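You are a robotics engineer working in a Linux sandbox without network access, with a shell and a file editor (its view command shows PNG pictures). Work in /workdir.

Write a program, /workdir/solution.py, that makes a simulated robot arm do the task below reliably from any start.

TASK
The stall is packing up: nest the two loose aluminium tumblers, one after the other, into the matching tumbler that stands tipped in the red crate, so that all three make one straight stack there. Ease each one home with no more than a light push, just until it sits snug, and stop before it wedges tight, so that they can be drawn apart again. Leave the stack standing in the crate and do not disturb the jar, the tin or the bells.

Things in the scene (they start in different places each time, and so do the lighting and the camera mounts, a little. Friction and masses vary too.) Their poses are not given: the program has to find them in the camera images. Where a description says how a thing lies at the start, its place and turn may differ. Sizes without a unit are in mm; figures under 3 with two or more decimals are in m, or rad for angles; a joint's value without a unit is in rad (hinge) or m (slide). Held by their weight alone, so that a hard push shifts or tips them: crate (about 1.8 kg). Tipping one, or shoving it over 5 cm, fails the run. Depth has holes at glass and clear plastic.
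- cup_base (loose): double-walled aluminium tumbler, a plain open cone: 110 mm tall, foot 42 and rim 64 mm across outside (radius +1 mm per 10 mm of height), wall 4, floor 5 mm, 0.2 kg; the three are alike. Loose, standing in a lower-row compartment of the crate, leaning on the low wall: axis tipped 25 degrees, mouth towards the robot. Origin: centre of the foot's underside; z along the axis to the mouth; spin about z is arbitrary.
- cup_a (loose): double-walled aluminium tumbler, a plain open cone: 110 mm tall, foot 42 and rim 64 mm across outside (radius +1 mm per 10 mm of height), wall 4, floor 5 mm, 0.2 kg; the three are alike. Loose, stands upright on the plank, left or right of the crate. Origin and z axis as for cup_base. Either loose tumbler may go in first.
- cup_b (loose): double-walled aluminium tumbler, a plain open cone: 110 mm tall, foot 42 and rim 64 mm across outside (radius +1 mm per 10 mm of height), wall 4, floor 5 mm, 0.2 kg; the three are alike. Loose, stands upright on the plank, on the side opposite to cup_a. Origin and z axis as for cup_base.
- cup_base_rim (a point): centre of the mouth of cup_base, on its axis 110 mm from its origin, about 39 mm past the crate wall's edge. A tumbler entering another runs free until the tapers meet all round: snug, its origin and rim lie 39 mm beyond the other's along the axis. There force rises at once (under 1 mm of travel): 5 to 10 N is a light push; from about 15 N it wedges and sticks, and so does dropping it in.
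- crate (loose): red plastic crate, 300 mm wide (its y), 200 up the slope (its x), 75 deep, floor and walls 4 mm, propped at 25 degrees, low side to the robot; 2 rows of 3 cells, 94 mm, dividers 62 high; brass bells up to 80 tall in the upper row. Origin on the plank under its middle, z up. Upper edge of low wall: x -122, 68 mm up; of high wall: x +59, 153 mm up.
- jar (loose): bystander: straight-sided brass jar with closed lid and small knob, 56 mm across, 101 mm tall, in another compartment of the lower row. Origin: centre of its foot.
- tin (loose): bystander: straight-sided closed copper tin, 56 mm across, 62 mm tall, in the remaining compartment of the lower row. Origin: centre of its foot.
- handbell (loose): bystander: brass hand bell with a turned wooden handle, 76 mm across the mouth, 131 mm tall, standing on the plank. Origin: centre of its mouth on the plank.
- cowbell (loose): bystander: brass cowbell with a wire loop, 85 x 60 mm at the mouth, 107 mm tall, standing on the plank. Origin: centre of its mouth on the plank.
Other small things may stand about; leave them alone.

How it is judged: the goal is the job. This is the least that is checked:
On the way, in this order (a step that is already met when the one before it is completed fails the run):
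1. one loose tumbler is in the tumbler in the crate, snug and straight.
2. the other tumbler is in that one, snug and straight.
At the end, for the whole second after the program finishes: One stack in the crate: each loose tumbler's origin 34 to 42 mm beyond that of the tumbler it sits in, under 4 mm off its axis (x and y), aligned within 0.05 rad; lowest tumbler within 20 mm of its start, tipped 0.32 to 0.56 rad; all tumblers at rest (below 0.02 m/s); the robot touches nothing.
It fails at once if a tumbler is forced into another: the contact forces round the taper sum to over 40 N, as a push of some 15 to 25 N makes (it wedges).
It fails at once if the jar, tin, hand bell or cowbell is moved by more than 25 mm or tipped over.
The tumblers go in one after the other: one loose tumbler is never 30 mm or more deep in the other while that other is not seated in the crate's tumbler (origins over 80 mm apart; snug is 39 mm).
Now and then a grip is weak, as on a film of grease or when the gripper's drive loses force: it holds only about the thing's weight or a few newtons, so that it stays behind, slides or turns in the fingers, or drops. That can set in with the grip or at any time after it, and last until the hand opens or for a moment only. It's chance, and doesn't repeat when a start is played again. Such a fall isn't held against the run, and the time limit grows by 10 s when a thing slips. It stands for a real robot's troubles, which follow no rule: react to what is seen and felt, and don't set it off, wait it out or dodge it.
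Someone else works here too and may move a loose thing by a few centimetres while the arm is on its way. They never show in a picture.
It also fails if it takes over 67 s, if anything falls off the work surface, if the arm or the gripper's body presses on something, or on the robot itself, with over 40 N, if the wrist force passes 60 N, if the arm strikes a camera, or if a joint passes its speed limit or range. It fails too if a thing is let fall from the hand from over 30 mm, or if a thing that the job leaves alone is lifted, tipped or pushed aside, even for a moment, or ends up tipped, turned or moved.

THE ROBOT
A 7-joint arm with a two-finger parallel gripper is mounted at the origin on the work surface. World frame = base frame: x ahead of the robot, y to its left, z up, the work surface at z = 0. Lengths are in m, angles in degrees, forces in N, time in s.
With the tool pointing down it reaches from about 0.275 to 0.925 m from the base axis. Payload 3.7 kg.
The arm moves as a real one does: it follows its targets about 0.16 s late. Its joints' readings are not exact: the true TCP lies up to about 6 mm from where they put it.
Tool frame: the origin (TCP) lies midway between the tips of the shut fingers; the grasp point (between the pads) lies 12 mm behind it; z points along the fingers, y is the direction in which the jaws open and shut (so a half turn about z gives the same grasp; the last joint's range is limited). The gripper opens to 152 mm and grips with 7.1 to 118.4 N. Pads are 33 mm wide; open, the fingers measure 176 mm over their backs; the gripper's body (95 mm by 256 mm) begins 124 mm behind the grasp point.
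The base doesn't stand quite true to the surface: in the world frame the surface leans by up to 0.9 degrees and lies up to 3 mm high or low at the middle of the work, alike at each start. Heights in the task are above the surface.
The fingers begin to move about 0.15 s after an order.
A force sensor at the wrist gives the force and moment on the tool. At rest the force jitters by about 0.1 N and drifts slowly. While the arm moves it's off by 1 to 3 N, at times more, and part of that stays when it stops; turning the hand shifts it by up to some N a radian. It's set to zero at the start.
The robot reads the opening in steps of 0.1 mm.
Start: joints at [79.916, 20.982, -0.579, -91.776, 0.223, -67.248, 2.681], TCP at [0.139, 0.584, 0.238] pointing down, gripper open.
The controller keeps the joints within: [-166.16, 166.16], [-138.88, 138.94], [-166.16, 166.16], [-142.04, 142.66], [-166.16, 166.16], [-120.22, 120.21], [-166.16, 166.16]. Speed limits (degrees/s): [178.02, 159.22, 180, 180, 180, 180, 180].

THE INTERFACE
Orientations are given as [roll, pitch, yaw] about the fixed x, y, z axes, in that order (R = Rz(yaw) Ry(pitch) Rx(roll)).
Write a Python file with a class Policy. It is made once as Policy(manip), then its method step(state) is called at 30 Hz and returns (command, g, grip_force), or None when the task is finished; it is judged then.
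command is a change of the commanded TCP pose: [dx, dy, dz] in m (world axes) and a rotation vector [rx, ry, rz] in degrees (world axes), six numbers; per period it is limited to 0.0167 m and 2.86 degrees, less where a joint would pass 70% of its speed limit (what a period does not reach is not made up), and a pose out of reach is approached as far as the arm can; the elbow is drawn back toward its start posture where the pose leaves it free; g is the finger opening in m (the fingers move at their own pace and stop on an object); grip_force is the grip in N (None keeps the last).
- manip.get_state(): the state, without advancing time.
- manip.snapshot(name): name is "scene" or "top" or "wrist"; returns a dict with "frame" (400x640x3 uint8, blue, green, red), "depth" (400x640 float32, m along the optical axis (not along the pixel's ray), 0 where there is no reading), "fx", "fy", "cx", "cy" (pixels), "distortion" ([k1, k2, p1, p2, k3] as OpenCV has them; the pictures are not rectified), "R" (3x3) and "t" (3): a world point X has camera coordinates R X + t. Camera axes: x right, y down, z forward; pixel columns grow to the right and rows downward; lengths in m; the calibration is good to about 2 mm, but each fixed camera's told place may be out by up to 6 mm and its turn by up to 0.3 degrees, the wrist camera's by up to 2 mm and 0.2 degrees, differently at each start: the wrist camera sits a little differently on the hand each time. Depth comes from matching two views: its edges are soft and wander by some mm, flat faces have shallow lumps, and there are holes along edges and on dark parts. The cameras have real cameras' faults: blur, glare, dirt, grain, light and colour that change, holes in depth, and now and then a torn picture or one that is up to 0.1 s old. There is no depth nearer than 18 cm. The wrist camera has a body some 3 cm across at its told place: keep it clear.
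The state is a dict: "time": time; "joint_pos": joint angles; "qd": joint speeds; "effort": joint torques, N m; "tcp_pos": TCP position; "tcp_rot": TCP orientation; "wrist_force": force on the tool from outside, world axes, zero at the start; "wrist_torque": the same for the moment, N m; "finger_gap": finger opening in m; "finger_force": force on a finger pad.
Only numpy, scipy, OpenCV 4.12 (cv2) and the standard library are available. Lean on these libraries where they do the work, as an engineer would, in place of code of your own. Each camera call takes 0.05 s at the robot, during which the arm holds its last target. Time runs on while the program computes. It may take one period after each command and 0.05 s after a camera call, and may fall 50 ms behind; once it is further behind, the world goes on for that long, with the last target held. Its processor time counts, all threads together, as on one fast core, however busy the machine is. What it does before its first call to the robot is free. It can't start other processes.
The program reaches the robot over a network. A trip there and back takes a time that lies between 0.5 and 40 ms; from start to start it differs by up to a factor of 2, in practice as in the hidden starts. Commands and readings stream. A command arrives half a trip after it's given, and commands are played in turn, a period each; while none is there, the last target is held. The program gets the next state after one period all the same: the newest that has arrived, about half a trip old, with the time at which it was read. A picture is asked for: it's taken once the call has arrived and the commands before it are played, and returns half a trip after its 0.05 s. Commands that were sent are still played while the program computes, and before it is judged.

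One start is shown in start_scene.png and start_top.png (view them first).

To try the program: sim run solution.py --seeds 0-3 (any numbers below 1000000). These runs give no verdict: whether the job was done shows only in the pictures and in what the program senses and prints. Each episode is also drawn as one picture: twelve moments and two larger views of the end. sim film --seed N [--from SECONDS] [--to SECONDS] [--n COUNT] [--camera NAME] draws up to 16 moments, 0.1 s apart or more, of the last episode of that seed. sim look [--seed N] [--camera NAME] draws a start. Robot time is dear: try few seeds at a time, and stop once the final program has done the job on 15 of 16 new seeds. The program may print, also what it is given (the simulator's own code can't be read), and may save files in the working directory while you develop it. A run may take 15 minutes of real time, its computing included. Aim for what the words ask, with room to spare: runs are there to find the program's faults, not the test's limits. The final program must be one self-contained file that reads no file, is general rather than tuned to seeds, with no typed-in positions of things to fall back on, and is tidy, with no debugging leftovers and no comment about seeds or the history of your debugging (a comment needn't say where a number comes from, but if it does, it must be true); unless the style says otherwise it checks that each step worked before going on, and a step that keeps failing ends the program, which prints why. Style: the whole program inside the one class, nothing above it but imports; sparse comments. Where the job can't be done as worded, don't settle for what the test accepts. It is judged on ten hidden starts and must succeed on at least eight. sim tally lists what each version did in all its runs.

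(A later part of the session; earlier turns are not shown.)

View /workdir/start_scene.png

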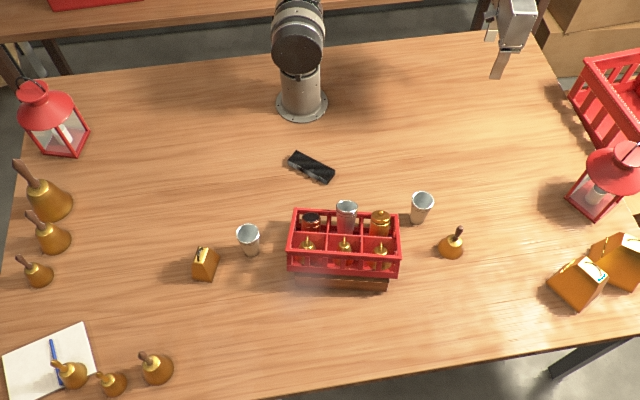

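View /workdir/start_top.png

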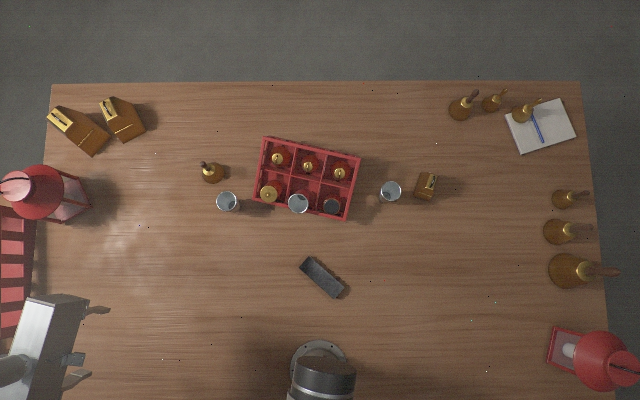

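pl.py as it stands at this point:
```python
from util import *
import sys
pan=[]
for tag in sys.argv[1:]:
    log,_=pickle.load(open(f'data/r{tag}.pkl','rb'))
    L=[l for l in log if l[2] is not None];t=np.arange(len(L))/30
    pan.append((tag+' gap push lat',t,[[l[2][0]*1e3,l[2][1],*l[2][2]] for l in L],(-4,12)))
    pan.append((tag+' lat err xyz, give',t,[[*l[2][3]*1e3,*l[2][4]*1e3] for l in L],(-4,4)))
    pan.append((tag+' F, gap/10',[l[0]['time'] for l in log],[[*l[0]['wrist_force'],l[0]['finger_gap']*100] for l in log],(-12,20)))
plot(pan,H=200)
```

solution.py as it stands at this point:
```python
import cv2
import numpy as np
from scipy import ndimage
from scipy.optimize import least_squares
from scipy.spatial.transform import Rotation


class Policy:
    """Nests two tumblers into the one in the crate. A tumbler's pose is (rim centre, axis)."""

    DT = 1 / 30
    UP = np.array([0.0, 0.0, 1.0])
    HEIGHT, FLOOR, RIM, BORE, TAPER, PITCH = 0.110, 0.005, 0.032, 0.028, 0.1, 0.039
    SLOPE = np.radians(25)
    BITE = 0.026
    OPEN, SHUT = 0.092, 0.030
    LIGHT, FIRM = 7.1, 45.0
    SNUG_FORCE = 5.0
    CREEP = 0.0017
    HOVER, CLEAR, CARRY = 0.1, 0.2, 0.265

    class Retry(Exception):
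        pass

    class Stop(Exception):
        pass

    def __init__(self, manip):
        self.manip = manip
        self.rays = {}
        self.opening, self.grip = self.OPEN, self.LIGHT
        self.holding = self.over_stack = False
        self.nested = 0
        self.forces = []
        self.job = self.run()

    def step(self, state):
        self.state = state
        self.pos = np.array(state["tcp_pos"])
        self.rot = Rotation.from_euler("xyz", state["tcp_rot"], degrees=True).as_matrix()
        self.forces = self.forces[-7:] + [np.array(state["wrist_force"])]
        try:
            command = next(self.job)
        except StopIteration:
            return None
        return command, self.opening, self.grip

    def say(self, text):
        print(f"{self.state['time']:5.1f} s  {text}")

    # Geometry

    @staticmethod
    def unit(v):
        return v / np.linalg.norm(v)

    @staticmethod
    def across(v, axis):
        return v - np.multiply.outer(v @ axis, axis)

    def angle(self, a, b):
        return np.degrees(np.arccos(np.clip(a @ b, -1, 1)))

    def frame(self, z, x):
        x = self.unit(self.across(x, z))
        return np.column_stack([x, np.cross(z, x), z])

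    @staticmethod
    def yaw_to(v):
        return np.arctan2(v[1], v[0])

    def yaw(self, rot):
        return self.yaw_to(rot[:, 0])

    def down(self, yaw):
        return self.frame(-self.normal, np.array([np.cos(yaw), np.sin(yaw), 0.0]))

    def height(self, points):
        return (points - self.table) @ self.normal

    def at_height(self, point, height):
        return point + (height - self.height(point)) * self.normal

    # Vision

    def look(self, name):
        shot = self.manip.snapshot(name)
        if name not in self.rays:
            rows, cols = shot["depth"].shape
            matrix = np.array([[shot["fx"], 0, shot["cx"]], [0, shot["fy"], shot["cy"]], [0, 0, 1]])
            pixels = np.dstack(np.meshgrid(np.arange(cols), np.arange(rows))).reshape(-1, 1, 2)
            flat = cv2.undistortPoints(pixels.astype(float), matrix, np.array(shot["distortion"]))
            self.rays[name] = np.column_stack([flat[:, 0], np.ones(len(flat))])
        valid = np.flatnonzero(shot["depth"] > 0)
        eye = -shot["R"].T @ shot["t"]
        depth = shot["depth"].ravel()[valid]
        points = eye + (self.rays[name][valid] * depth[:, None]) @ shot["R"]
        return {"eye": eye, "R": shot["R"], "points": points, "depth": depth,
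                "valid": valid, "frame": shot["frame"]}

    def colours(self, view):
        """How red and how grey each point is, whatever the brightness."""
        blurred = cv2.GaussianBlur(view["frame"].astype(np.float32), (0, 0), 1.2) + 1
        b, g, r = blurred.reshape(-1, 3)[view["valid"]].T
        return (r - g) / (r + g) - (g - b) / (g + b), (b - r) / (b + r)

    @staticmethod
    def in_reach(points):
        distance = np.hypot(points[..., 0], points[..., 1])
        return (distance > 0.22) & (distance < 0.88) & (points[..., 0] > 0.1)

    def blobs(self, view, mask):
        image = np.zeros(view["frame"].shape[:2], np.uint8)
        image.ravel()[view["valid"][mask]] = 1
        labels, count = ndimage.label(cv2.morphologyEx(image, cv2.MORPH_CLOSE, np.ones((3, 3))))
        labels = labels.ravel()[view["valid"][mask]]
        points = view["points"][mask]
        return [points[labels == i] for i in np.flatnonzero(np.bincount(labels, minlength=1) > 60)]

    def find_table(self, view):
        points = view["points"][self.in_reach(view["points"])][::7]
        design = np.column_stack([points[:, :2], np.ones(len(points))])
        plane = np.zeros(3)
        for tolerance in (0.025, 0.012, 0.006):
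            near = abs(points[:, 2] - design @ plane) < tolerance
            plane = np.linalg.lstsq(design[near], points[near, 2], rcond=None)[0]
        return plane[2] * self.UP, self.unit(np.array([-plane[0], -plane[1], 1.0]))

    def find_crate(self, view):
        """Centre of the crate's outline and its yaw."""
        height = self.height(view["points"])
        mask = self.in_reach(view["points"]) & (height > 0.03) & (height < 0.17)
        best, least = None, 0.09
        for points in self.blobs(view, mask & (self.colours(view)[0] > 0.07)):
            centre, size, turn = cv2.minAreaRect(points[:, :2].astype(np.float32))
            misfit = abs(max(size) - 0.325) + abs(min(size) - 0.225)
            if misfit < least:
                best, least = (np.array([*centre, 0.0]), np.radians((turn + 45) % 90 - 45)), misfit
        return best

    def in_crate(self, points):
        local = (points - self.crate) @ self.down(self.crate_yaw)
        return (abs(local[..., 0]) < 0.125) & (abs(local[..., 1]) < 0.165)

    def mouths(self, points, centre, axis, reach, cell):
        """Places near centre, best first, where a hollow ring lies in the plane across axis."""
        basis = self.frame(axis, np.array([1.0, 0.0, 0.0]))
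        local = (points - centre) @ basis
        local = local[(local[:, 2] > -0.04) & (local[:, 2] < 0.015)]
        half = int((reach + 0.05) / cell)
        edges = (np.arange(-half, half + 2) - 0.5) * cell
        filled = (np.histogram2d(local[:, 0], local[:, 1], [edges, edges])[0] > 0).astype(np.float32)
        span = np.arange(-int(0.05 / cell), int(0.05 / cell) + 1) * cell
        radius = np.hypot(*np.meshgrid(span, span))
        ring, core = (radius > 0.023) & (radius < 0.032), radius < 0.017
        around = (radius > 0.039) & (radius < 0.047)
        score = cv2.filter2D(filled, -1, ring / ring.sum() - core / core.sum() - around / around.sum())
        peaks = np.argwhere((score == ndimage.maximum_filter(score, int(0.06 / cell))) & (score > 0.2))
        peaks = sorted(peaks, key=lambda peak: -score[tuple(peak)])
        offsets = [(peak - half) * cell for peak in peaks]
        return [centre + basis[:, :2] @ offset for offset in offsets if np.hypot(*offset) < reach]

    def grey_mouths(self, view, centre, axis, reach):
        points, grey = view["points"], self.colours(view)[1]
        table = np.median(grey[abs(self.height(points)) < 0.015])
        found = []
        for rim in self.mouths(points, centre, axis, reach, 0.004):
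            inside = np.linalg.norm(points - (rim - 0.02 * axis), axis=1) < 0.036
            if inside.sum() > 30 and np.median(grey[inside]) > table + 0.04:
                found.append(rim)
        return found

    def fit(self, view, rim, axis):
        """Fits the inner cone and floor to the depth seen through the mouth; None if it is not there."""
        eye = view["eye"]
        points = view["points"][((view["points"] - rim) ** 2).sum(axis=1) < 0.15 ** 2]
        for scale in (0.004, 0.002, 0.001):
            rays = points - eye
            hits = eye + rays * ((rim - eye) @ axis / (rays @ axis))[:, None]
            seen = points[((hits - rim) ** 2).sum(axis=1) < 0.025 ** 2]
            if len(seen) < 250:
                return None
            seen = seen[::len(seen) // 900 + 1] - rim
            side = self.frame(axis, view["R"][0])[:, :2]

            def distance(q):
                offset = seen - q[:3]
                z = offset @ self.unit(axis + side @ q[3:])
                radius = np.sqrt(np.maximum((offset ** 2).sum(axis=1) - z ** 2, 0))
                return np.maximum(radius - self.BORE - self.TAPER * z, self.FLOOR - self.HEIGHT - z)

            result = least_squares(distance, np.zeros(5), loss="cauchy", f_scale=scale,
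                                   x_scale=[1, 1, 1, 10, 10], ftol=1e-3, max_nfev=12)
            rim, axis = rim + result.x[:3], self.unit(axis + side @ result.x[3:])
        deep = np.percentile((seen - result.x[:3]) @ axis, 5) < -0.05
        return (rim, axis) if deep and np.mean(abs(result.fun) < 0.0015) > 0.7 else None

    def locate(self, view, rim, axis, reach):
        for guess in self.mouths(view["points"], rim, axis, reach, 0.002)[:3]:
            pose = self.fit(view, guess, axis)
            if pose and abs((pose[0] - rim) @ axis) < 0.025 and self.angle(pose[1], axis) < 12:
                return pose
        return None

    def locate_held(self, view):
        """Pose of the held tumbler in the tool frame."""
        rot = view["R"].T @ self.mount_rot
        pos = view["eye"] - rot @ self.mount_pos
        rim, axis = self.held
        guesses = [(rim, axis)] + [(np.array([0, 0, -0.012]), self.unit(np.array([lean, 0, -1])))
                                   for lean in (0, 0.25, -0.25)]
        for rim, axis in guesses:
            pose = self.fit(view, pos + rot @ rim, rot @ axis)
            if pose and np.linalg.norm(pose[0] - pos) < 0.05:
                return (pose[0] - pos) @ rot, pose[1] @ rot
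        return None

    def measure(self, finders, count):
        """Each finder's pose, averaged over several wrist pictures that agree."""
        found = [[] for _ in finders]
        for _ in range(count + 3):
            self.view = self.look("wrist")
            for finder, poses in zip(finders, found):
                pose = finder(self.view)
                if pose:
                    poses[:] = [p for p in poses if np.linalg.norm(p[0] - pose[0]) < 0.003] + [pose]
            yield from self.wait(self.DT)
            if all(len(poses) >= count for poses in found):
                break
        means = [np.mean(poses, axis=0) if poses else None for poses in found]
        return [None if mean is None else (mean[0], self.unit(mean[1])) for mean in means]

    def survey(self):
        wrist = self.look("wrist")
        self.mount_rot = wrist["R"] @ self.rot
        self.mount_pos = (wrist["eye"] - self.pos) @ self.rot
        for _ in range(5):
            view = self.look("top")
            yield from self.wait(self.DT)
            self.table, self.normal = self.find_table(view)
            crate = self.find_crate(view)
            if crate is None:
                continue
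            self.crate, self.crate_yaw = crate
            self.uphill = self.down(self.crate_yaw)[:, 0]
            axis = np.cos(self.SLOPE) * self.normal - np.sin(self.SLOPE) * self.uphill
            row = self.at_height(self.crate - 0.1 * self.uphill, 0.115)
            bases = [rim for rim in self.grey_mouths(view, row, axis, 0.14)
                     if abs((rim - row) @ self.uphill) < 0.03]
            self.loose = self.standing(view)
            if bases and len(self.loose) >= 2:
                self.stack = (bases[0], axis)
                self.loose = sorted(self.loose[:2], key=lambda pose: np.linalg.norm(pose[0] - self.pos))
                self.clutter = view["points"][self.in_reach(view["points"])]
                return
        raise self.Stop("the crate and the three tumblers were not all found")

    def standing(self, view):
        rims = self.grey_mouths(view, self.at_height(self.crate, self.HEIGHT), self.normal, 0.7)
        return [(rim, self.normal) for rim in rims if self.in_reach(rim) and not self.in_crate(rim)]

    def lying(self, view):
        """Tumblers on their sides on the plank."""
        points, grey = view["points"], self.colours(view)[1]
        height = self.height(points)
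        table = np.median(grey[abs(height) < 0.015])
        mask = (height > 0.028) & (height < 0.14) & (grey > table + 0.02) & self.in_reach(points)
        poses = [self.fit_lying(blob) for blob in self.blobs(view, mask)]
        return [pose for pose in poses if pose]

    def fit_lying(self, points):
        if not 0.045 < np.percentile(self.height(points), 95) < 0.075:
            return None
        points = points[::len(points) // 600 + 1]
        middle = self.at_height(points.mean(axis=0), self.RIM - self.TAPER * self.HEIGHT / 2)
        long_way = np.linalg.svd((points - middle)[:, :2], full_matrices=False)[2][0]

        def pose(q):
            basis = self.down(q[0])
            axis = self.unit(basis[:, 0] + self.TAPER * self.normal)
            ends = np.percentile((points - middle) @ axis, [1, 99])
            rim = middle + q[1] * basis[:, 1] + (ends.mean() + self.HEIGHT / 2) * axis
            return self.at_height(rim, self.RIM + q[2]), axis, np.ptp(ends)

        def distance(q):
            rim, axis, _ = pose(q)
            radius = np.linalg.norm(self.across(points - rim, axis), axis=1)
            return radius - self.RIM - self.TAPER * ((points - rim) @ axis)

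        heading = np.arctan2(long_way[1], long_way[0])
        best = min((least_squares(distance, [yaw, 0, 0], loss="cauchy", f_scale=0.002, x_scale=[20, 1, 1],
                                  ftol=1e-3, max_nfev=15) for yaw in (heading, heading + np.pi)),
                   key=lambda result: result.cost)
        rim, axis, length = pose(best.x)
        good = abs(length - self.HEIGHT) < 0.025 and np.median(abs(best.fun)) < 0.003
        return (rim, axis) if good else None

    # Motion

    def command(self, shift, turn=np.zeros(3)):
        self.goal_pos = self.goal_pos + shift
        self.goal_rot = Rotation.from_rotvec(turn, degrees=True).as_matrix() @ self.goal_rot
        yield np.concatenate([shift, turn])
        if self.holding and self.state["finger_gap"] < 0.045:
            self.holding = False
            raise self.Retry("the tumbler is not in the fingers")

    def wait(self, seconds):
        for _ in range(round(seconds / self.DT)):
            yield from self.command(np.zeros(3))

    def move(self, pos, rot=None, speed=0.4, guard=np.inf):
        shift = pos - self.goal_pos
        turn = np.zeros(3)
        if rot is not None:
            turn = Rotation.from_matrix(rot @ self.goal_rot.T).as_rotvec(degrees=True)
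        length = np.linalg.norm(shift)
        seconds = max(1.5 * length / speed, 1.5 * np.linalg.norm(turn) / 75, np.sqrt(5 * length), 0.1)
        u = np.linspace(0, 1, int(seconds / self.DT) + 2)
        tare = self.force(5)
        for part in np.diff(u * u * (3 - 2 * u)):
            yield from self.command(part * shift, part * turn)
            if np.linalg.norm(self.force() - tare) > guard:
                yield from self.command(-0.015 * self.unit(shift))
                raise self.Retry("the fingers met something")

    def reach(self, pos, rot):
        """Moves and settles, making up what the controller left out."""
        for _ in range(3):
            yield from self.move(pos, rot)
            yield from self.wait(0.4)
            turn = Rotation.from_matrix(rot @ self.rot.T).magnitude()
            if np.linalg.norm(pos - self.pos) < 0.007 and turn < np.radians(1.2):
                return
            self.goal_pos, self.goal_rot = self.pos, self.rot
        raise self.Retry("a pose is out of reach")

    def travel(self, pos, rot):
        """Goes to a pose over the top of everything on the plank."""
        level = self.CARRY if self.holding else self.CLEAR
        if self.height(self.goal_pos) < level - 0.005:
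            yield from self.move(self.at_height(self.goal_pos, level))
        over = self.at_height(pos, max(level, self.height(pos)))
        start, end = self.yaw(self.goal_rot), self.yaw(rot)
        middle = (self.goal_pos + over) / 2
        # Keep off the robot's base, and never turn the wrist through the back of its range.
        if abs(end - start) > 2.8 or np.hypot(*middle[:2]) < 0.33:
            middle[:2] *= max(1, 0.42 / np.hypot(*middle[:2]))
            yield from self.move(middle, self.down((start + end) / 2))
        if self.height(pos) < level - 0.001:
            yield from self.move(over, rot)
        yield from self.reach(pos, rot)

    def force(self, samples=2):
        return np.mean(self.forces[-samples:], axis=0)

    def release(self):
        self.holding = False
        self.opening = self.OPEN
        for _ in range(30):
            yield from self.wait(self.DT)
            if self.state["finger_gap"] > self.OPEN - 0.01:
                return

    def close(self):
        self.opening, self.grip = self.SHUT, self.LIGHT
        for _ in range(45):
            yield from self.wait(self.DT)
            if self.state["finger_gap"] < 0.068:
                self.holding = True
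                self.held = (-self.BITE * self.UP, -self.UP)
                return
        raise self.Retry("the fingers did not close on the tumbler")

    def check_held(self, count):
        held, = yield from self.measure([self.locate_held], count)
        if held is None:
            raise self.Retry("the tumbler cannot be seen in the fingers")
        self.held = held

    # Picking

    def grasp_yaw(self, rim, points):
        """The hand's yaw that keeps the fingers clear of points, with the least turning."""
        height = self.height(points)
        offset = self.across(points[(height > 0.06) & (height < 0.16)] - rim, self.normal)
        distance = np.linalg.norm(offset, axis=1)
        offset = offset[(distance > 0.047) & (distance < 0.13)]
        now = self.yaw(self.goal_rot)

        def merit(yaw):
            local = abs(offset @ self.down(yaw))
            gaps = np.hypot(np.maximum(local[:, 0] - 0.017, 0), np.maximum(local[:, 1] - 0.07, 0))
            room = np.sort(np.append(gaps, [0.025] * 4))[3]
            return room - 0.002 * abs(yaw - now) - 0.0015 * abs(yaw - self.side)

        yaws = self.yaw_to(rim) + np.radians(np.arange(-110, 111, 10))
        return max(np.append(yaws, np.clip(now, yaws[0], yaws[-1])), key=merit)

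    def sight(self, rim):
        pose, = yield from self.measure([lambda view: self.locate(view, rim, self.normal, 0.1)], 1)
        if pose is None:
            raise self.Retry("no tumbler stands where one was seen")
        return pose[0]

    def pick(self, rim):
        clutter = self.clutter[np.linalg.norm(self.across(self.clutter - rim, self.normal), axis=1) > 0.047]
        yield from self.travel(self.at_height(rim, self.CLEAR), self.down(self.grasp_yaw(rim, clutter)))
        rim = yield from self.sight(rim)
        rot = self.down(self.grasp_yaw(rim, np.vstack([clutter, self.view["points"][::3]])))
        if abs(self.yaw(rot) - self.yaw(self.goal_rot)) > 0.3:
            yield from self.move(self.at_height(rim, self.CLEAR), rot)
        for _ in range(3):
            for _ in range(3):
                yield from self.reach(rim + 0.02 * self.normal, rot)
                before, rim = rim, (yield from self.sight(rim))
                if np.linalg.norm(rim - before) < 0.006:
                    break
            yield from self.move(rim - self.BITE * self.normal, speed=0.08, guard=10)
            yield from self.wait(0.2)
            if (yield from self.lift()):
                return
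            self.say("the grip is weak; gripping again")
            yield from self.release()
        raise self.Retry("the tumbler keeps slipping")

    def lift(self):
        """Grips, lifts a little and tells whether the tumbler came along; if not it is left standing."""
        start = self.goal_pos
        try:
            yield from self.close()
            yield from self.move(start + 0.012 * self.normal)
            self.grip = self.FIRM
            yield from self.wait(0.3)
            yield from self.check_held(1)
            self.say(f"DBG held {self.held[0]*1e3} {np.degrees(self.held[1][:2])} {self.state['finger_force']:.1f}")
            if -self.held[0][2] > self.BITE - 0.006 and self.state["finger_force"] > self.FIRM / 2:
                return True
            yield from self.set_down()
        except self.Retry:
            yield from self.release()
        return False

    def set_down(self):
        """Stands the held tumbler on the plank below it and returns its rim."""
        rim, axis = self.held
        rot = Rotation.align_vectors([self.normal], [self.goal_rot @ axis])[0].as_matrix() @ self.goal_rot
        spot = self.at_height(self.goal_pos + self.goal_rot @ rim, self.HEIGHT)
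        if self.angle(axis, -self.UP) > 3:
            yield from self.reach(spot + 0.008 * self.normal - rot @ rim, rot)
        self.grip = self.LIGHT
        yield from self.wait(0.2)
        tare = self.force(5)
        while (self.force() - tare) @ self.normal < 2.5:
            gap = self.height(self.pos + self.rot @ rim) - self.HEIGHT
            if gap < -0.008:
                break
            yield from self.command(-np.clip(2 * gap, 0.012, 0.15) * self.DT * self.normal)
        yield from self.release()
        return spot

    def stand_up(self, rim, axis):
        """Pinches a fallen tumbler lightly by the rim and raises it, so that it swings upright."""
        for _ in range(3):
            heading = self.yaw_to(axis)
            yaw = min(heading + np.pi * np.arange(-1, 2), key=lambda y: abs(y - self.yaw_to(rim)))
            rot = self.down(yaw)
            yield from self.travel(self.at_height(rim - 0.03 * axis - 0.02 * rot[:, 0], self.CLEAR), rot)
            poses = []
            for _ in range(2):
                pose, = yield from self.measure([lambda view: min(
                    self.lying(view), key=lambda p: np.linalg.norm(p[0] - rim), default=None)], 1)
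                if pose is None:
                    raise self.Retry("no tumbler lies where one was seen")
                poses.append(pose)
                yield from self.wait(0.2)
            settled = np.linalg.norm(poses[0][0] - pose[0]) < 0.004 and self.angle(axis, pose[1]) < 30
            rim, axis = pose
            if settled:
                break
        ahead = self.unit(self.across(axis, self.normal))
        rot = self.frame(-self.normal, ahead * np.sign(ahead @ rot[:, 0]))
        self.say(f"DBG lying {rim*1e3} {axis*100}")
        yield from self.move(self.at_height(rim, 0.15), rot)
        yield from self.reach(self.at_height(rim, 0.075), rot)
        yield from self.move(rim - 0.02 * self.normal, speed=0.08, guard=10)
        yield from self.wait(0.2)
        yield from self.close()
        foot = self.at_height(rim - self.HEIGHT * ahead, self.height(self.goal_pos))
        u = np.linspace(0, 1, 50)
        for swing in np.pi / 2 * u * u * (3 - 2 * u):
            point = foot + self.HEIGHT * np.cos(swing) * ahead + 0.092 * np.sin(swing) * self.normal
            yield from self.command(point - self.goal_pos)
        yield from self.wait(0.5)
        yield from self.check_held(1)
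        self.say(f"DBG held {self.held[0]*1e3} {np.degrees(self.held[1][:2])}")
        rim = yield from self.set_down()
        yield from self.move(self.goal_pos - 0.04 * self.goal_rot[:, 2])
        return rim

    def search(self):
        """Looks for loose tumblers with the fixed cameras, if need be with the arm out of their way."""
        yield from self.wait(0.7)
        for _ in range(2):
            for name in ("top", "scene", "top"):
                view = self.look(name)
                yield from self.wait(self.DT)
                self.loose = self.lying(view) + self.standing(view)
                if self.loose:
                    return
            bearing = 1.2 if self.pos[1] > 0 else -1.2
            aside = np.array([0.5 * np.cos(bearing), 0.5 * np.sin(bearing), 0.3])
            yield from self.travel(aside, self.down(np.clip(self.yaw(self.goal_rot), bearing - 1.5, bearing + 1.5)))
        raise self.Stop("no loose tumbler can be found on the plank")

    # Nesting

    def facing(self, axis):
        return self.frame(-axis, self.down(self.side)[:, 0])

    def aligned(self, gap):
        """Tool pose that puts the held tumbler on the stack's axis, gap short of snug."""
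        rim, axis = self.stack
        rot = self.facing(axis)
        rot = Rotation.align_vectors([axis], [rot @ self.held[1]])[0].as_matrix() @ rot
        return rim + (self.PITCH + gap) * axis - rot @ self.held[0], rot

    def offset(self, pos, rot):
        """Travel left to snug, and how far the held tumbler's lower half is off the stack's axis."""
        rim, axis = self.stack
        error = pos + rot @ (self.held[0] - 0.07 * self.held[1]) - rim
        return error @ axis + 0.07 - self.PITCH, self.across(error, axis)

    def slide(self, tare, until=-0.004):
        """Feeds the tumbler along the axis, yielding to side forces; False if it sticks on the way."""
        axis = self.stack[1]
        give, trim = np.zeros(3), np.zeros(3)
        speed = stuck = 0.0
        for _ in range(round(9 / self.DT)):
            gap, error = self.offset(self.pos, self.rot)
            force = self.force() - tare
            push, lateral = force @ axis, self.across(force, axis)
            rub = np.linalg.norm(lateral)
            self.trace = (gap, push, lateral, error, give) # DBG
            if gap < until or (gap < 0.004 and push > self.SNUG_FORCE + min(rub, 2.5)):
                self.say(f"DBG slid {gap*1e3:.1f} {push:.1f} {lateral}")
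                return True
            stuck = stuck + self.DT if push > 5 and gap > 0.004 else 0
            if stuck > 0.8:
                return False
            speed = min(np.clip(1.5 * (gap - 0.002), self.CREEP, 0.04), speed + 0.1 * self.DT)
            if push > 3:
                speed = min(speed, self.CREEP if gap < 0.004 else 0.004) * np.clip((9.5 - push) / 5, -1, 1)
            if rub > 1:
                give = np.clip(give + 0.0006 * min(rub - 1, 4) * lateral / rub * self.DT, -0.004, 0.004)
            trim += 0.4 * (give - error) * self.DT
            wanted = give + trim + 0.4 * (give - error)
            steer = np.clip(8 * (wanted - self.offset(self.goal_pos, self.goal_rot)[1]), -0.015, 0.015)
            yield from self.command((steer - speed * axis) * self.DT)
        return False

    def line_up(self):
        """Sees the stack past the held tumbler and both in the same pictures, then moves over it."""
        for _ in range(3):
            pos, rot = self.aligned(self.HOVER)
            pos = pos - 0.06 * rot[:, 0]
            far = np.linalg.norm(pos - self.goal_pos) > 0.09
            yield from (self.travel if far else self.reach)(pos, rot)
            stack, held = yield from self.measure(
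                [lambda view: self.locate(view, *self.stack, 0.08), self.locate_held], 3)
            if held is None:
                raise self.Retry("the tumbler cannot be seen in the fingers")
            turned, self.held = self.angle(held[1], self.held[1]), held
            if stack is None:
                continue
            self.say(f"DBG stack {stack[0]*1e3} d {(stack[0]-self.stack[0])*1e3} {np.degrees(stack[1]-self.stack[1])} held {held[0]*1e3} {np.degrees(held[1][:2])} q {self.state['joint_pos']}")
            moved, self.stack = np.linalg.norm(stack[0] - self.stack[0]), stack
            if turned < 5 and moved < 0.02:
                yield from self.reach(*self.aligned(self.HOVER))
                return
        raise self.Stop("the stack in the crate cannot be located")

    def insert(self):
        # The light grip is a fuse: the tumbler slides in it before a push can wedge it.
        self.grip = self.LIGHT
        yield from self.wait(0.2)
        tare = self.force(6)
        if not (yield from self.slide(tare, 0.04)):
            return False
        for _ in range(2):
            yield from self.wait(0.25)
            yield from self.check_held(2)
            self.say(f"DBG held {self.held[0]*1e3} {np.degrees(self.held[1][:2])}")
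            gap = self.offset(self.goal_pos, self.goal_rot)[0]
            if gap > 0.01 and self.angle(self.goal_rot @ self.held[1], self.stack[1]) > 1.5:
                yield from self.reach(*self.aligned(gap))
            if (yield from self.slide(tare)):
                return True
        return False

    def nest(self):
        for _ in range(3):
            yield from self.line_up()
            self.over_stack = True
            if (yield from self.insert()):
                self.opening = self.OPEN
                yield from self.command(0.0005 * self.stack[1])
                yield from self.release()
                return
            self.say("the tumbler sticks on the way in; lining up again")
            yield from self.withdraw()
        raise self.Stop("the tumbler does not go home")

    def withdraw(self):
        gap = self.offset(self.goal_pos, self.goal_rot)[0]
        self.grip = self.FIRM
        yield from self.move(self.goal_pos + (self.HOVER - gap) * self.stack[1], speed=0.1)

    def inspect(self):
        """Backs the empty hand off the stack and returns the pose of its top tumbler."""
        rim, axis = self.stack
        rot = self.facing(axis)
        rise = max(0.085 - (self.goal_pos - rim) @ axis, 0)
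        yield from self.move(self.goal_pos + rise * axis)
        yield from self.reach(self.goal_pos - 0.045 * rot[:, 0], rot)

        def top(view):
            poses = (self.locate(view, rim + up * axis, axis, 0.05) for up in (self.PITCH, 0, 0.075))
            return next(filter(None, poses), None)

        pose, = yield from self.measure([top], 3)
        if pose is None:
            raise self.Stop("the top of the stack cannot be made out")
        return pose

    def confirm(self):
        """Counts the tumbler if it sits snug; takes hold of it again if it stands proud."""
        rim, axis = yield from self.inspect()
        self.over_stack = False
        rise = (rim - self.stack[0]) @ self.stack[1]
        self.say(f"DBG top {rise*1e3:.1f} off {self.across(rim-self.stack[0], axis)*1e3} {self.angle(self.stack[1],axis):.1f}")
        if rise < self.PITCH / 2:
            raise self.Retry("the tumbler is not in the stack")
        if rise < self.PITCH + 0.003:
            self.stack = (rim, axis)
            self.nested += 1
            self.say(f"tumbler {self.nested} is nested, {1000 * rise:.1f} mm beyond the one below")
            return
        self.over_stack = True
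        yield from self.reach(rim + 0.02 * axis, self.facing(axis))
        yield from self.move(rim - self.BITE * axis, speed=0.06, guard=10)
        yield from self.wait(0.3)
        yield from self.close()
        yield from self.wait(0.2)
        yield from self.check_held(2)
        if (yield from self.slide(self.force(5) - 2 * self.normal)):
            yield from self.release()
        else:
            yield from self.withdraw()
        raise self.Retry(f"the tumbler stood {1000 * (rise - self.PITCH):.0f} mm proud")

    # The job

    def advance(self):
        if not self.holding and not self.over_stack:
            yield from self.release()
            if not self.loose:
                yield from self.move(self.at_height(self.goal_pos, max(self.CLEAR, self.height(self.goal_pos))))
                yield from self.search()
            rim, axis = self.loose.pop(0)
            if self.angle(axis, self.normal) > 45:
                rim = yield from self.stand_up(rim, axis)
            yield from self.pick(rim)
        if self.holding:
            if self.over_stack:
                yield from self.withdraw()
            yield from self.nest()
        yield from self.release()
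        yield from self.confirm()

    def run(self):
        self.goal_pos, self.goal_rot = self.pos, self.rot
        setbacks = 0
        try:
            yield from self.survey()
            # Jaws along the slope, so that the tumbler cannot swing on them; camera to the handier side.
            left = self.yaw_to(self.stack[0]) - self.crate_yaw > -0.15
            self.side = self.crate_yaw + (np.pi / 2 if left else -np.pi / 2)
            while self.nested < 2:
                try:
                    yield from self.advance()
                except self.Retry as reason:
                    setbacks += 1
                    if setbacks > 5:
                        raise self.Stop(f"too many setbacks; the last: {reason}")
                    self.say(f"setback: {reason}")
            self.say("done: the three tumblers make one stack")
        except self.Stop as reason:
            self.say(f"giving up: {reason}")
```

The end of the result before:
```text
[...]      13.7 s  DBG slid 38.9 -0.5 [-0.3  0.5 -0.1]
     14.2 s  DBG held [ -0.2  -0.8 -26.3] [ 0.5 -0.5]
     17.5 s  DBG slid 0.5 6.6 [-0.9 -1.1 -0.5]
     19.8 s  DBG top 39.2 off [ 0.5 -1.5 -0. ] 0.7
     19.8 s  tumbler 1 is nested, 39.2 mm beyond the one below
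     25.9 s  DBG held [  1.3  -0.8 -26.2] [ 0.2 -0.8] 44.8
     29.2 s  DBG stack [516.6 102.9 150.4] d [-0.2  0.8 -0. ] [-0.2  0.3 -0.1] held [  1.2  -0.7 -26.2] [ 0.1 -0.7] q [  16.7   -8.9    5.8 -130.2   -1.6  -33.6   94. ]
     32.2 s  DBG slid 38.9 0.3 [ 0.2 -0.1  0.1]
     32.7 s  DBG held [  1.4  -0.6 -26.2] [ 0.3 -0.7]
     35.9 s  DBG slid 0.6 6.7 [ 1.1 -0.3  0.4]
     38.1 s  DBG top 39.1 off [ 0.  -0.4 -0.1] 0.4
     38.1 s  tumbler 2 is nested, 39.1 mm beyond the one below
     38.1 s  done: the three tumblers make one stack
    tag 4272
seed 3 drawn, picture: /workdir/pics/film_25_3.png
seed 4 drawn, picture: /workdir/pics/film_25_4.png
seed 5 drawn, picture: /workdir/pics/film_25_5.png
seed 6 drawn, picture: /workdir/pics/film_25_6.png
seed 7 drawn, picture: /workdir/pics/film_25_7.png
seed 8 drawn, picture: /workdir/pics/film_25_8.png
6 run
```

```bash
cd /workdir; python3 pl.py 329 4156 8136
```

View /workdir/m.png

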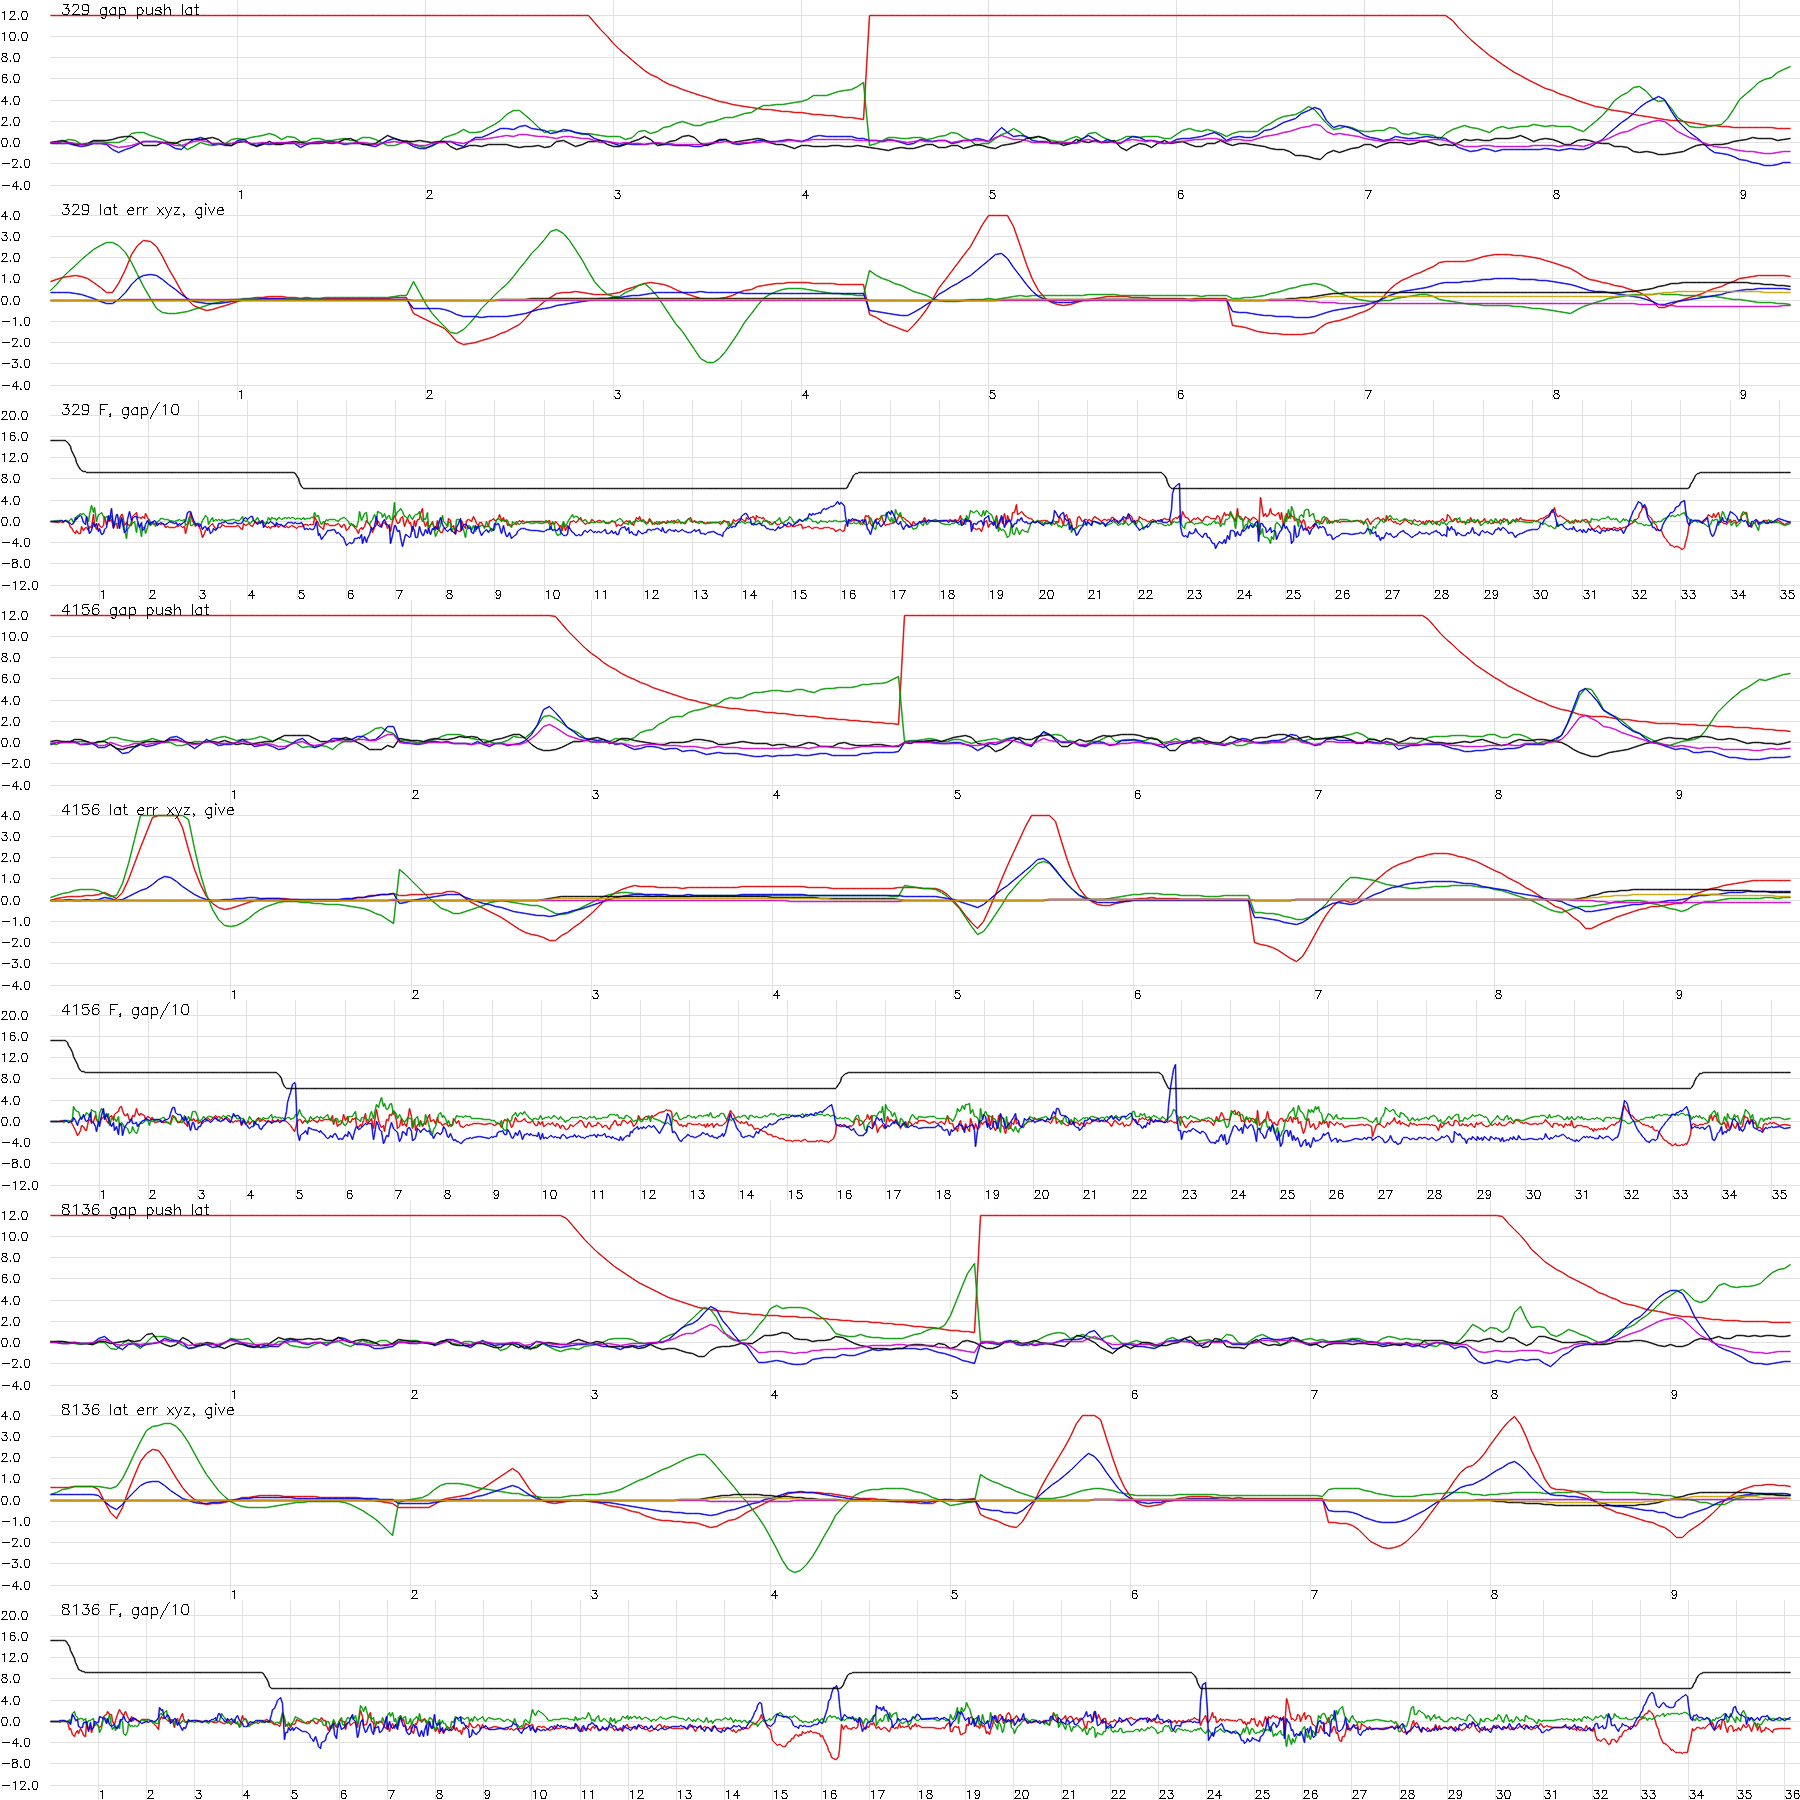

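```bash
cd /workdir; sed -i 's/HOVER, CLEAR, CARRY = 0.1, /HOVER, CLEAR, CARRY = 0.106, /' solution.py
cat > mkfault.sh <<'E'
# usage: mkfault.sh delay duration nth-grip
cat dev.py > fault.py
cat >> fault.py <<X
Base=Policy
class Policy(Base):
    t0=None;n=0;was=False
    def step(s,st):
        r=Base.step(s,st)
        if s.holding and not s.was:
            s.n+=1
            if s.n==$3:s.t0=st['time']
        s.was=s.holding
        if r is not None and s.t0 is not None and $1<=st['time']-s.t0<$1+$2: r=(r[0],${4:-0.068},r[2])
        return r
X
E
sh mkfault.sh 1.7 0.35 1; sim run fault.py --seeds 9-11
```

```text
seed 9: ran (59.85 s, 0.13 s of it while the program computed)
  peaks (forces smoothed over 0.04 s; joint_speed as a share of its limit): {'wrist_N': 10.26, 'joint_speed': 0.51}; upsets: ['cup_a was moved 22 mm at 2.8 s']
  printed:
      6.5 s  DBG held [ -0.5   0.8 -25.6] [-0.1  1.1] 44.9
      8.2 s  setback: the tumbler is not in the fingers
     14.8 s  DBG held [ -0.    0.8 -26.8] [-0.3  0.7] 45.0
     19.2 s  DBG stack [528.   40.3 114.8] d [-5.6 -5.1 -8.4] [ 0.3 -0.1  0.1] held [  0.1   0.8 -26.9] [0.1 0.5] q [   4.4   -5.1    0.2 -127.6   16.1  -36.4   54.4]
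     22.4 s  DBG slid 39.4 0.4 [ 0.4 -0.2  0.1]
     22.9 s  DBG held [ -0.1   0.7 -26.7] [-0.2  0.2]
     26.4 s  DBG slid 0.5 7.8 [-1.5 -1.  -0.8]
     28.6 s  DBG top 39.7 off [-0.4 -0.7 -0.3] 0.4
     28.6 s  tumbler 1 is nested, 39.7 mm beyond the one below
     32.4 s  DBG lying [304.4 262.4  28.3] [-93.8 -33.   10.3]
     38.1 s  DBG held [  2.8   0.5 -21. ] [2.3 0.1]
     45.0 s  DBG held [ -0.3   0.7 -25.2] [-0.1  0.2] 44.9
     48.9 s  DBG stack [513.   32.2 150.9] d [0.2 0.3 0.4] [0.1 0.1 0.1] held [ -0.3   0.9 -25. ] [-0.2  0.3] q [  22.    -7.6  -17.  -125.    11.5  -40.1   58.4]
     52.0 s  DBG slid 39.5 -0.3 [0.1 0.1 0. ]
     52.5 s  DBG held [ -0.3   0.9 -25. ] [-0.1  0.3]
     56.3 s  DBG slid -0.1 6.3 [-0.6  0.  -0.2]
     58.5 s  DBG top 39.1 off [-0.2 -0.4 -0.1] 0.2
     58.5 s  tumbler 2 is nested, 39.1 mm beyond the one below
     58.5 s  done: the three tumblers make one stack
    tag 2207
seed 10: ran (57.98 s, 0.08 s of it while the program computed)
  peaks (forces smoothed over 0.04 s; joint_speed as a share of its limit): {'wrist_N': 9.18, 'joint_speed': 0.39}
  printed:
      5.3 s  DBG held [ -0.4  -1.5 -26.1] [ 0.4 -0.8] 44.8
      7.0 s  setback: the tumbler is not in the fingers
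     12.6 s  DBG held [ -0.1  -1.8 -27. ] [-0.1 -1.2] 44.9
     15.9 s  DBG stack [612.2 119.4 111.6] d [-0.9 -4.8  7.8] [0.1 0.9 0. ] held [ -0.2  -1.6 -27. ] [-0.1 -0.7] q [  14.7    6.4   -2.6 -121.6   -7.9  -29.1  -74.5]
     19.1 s  DBG slid 39.1 0.0 [-0.3  0.6 -0.1]
     19.6 s  DBG held [ -0.1  -1.7 -26.9] [-0.1 -0.6]
     22.9 s  DBG slid 0.6 7.4 [-1.4 -1.  -0.7]
     25.2 s  DBG top 39.4 off [-0.3 -0.8 -0.2] 0.3
     25.2 s  tumbler 1 is nested, 39.4 mm beyond the one below
     32.0 s  DBG lying [233.  326.7  26.7] [-99.   10.   10.3]
     37.6 s  DBG held [  4.7  -1.6 -20.7] [-0.2 -2.4]
     44.7 s  DBG held [ -0.2  -1.8 -25.6] [-0.8 -1.3] 45.0
     47.7 s  DBG stack [595.9 118.7 146.9] d [ 0.6  0.2 -0.2] [0.1 0.1 0. ] held [ -0.1  -1.7 -25.7] [-0.7 -1. ] q [  29.5    3.8  -16.  -117.7   -8.8  -36.   -72.5]
     50.9 s  DBG slid 39.6 0.3 [0.  0.6 0. ]
     51.4 s  DBG held [ -0.1  -1.6 -25.5] [-0.9 -0.9]
     54.4 s  DBG slid 1.2 6.4 [-1.3 -0.2 -0.6]
     56.6 s  DBG top 40.4 off [-0.5 -0.5 -0.2] 0.2
     56.6 s  tumbler 2 is nested, 40.4 mm beyond the one below
     56.6 s  done: the three tumblers make one stack
    tag 5794
seed 11: ran (57.53 s, 0.12 s of it while the program computed)
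  peaks (forces smoothed over 0.04 s; joint_speed as a share of its limit): {'wrist_N': 10.82, 'joint_speed': 0.68}
  printed:
      5.5 s  DBG held [ -0.7   0.6 -25.9] [ 0.4 -0.1] 44.9
      7.3 s  setback: the tumbler is not in the fingers
     13.3 s  DBG held [ -0.4   0.7 -27.6] [0.  0.1] 45.1
     16.9 s  DBG stack [577.   -6.1 115.8] d [ 5.6 -2.6 -2.7] [-0.1 -0.6 -0.1] held [ -0.3   0.3 -27.4] [ 0.1 -0.3] q [  -7.8    0.3    1.  -124.8    7.7  -30.8 -106.1]
     20.1 s  DBG slid 39.6 -0.4 [-0.4  0.2 -0.2]
     20.6 s  DBG held [ -0.3   0.2 -27.2] [ 0.1 -0.2]
     24.1 s  DBG slid 0.4 7.3 [-1.8  0.7 -0.8]
     26.3 s  DBG top 39.5 off [ 0.1 -0.3  0. ] 0.7
     26.3 s  tumbler 1 is nested, 39.5 mm beyond the one below
     30.2 s  DBG lying [514.4 264.8  27.3] [97.4 20.7  9.4]
     36.0 s  DBG held [ -3.6   0.6 -20.4] [0.4 0.4]
     43.2 s  DBG held [ -0.3   0.6 -25.2] [ 0.3 -0.2] 44.8
     47.4 s  DBG stack [560.5  -7.5 151.6] d [-0.1 -0.5 -0.1] [-0.3 -0.6 -0.2] held [ -0.3   0.6 -25.6] [0.2 0.4] q [  12.9    0.6  -19.9 -118.9    7.   -36.8 -105.2]
     50.6 s  DBG slid 39.6 0.7 [0.4 0.1 0.2]
     51.1 s  DBG held [ -0.7   0.6 -24.2] [-0.6  2.2]
     54.0 s  DBG slid 1.8 7.7 [4.3 0.5 2. ]
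     56.2 s  DBG top 39.0 off [0.2 0.1 0.1] 0.4
     56.2 s  tumbler 2 is nested, 39.0 mm beyond the one below
     56.2 s  done: the three tumblers make one stack
    tag 866
seed 9 drawn, picture: /workdir/pics/film_28_9.png
seed 10 drawn, picture: /workdir/pics/film_28_10.png
seed 11 drawn, picture: /workdir/pics/film_28_11.png
3 run
```

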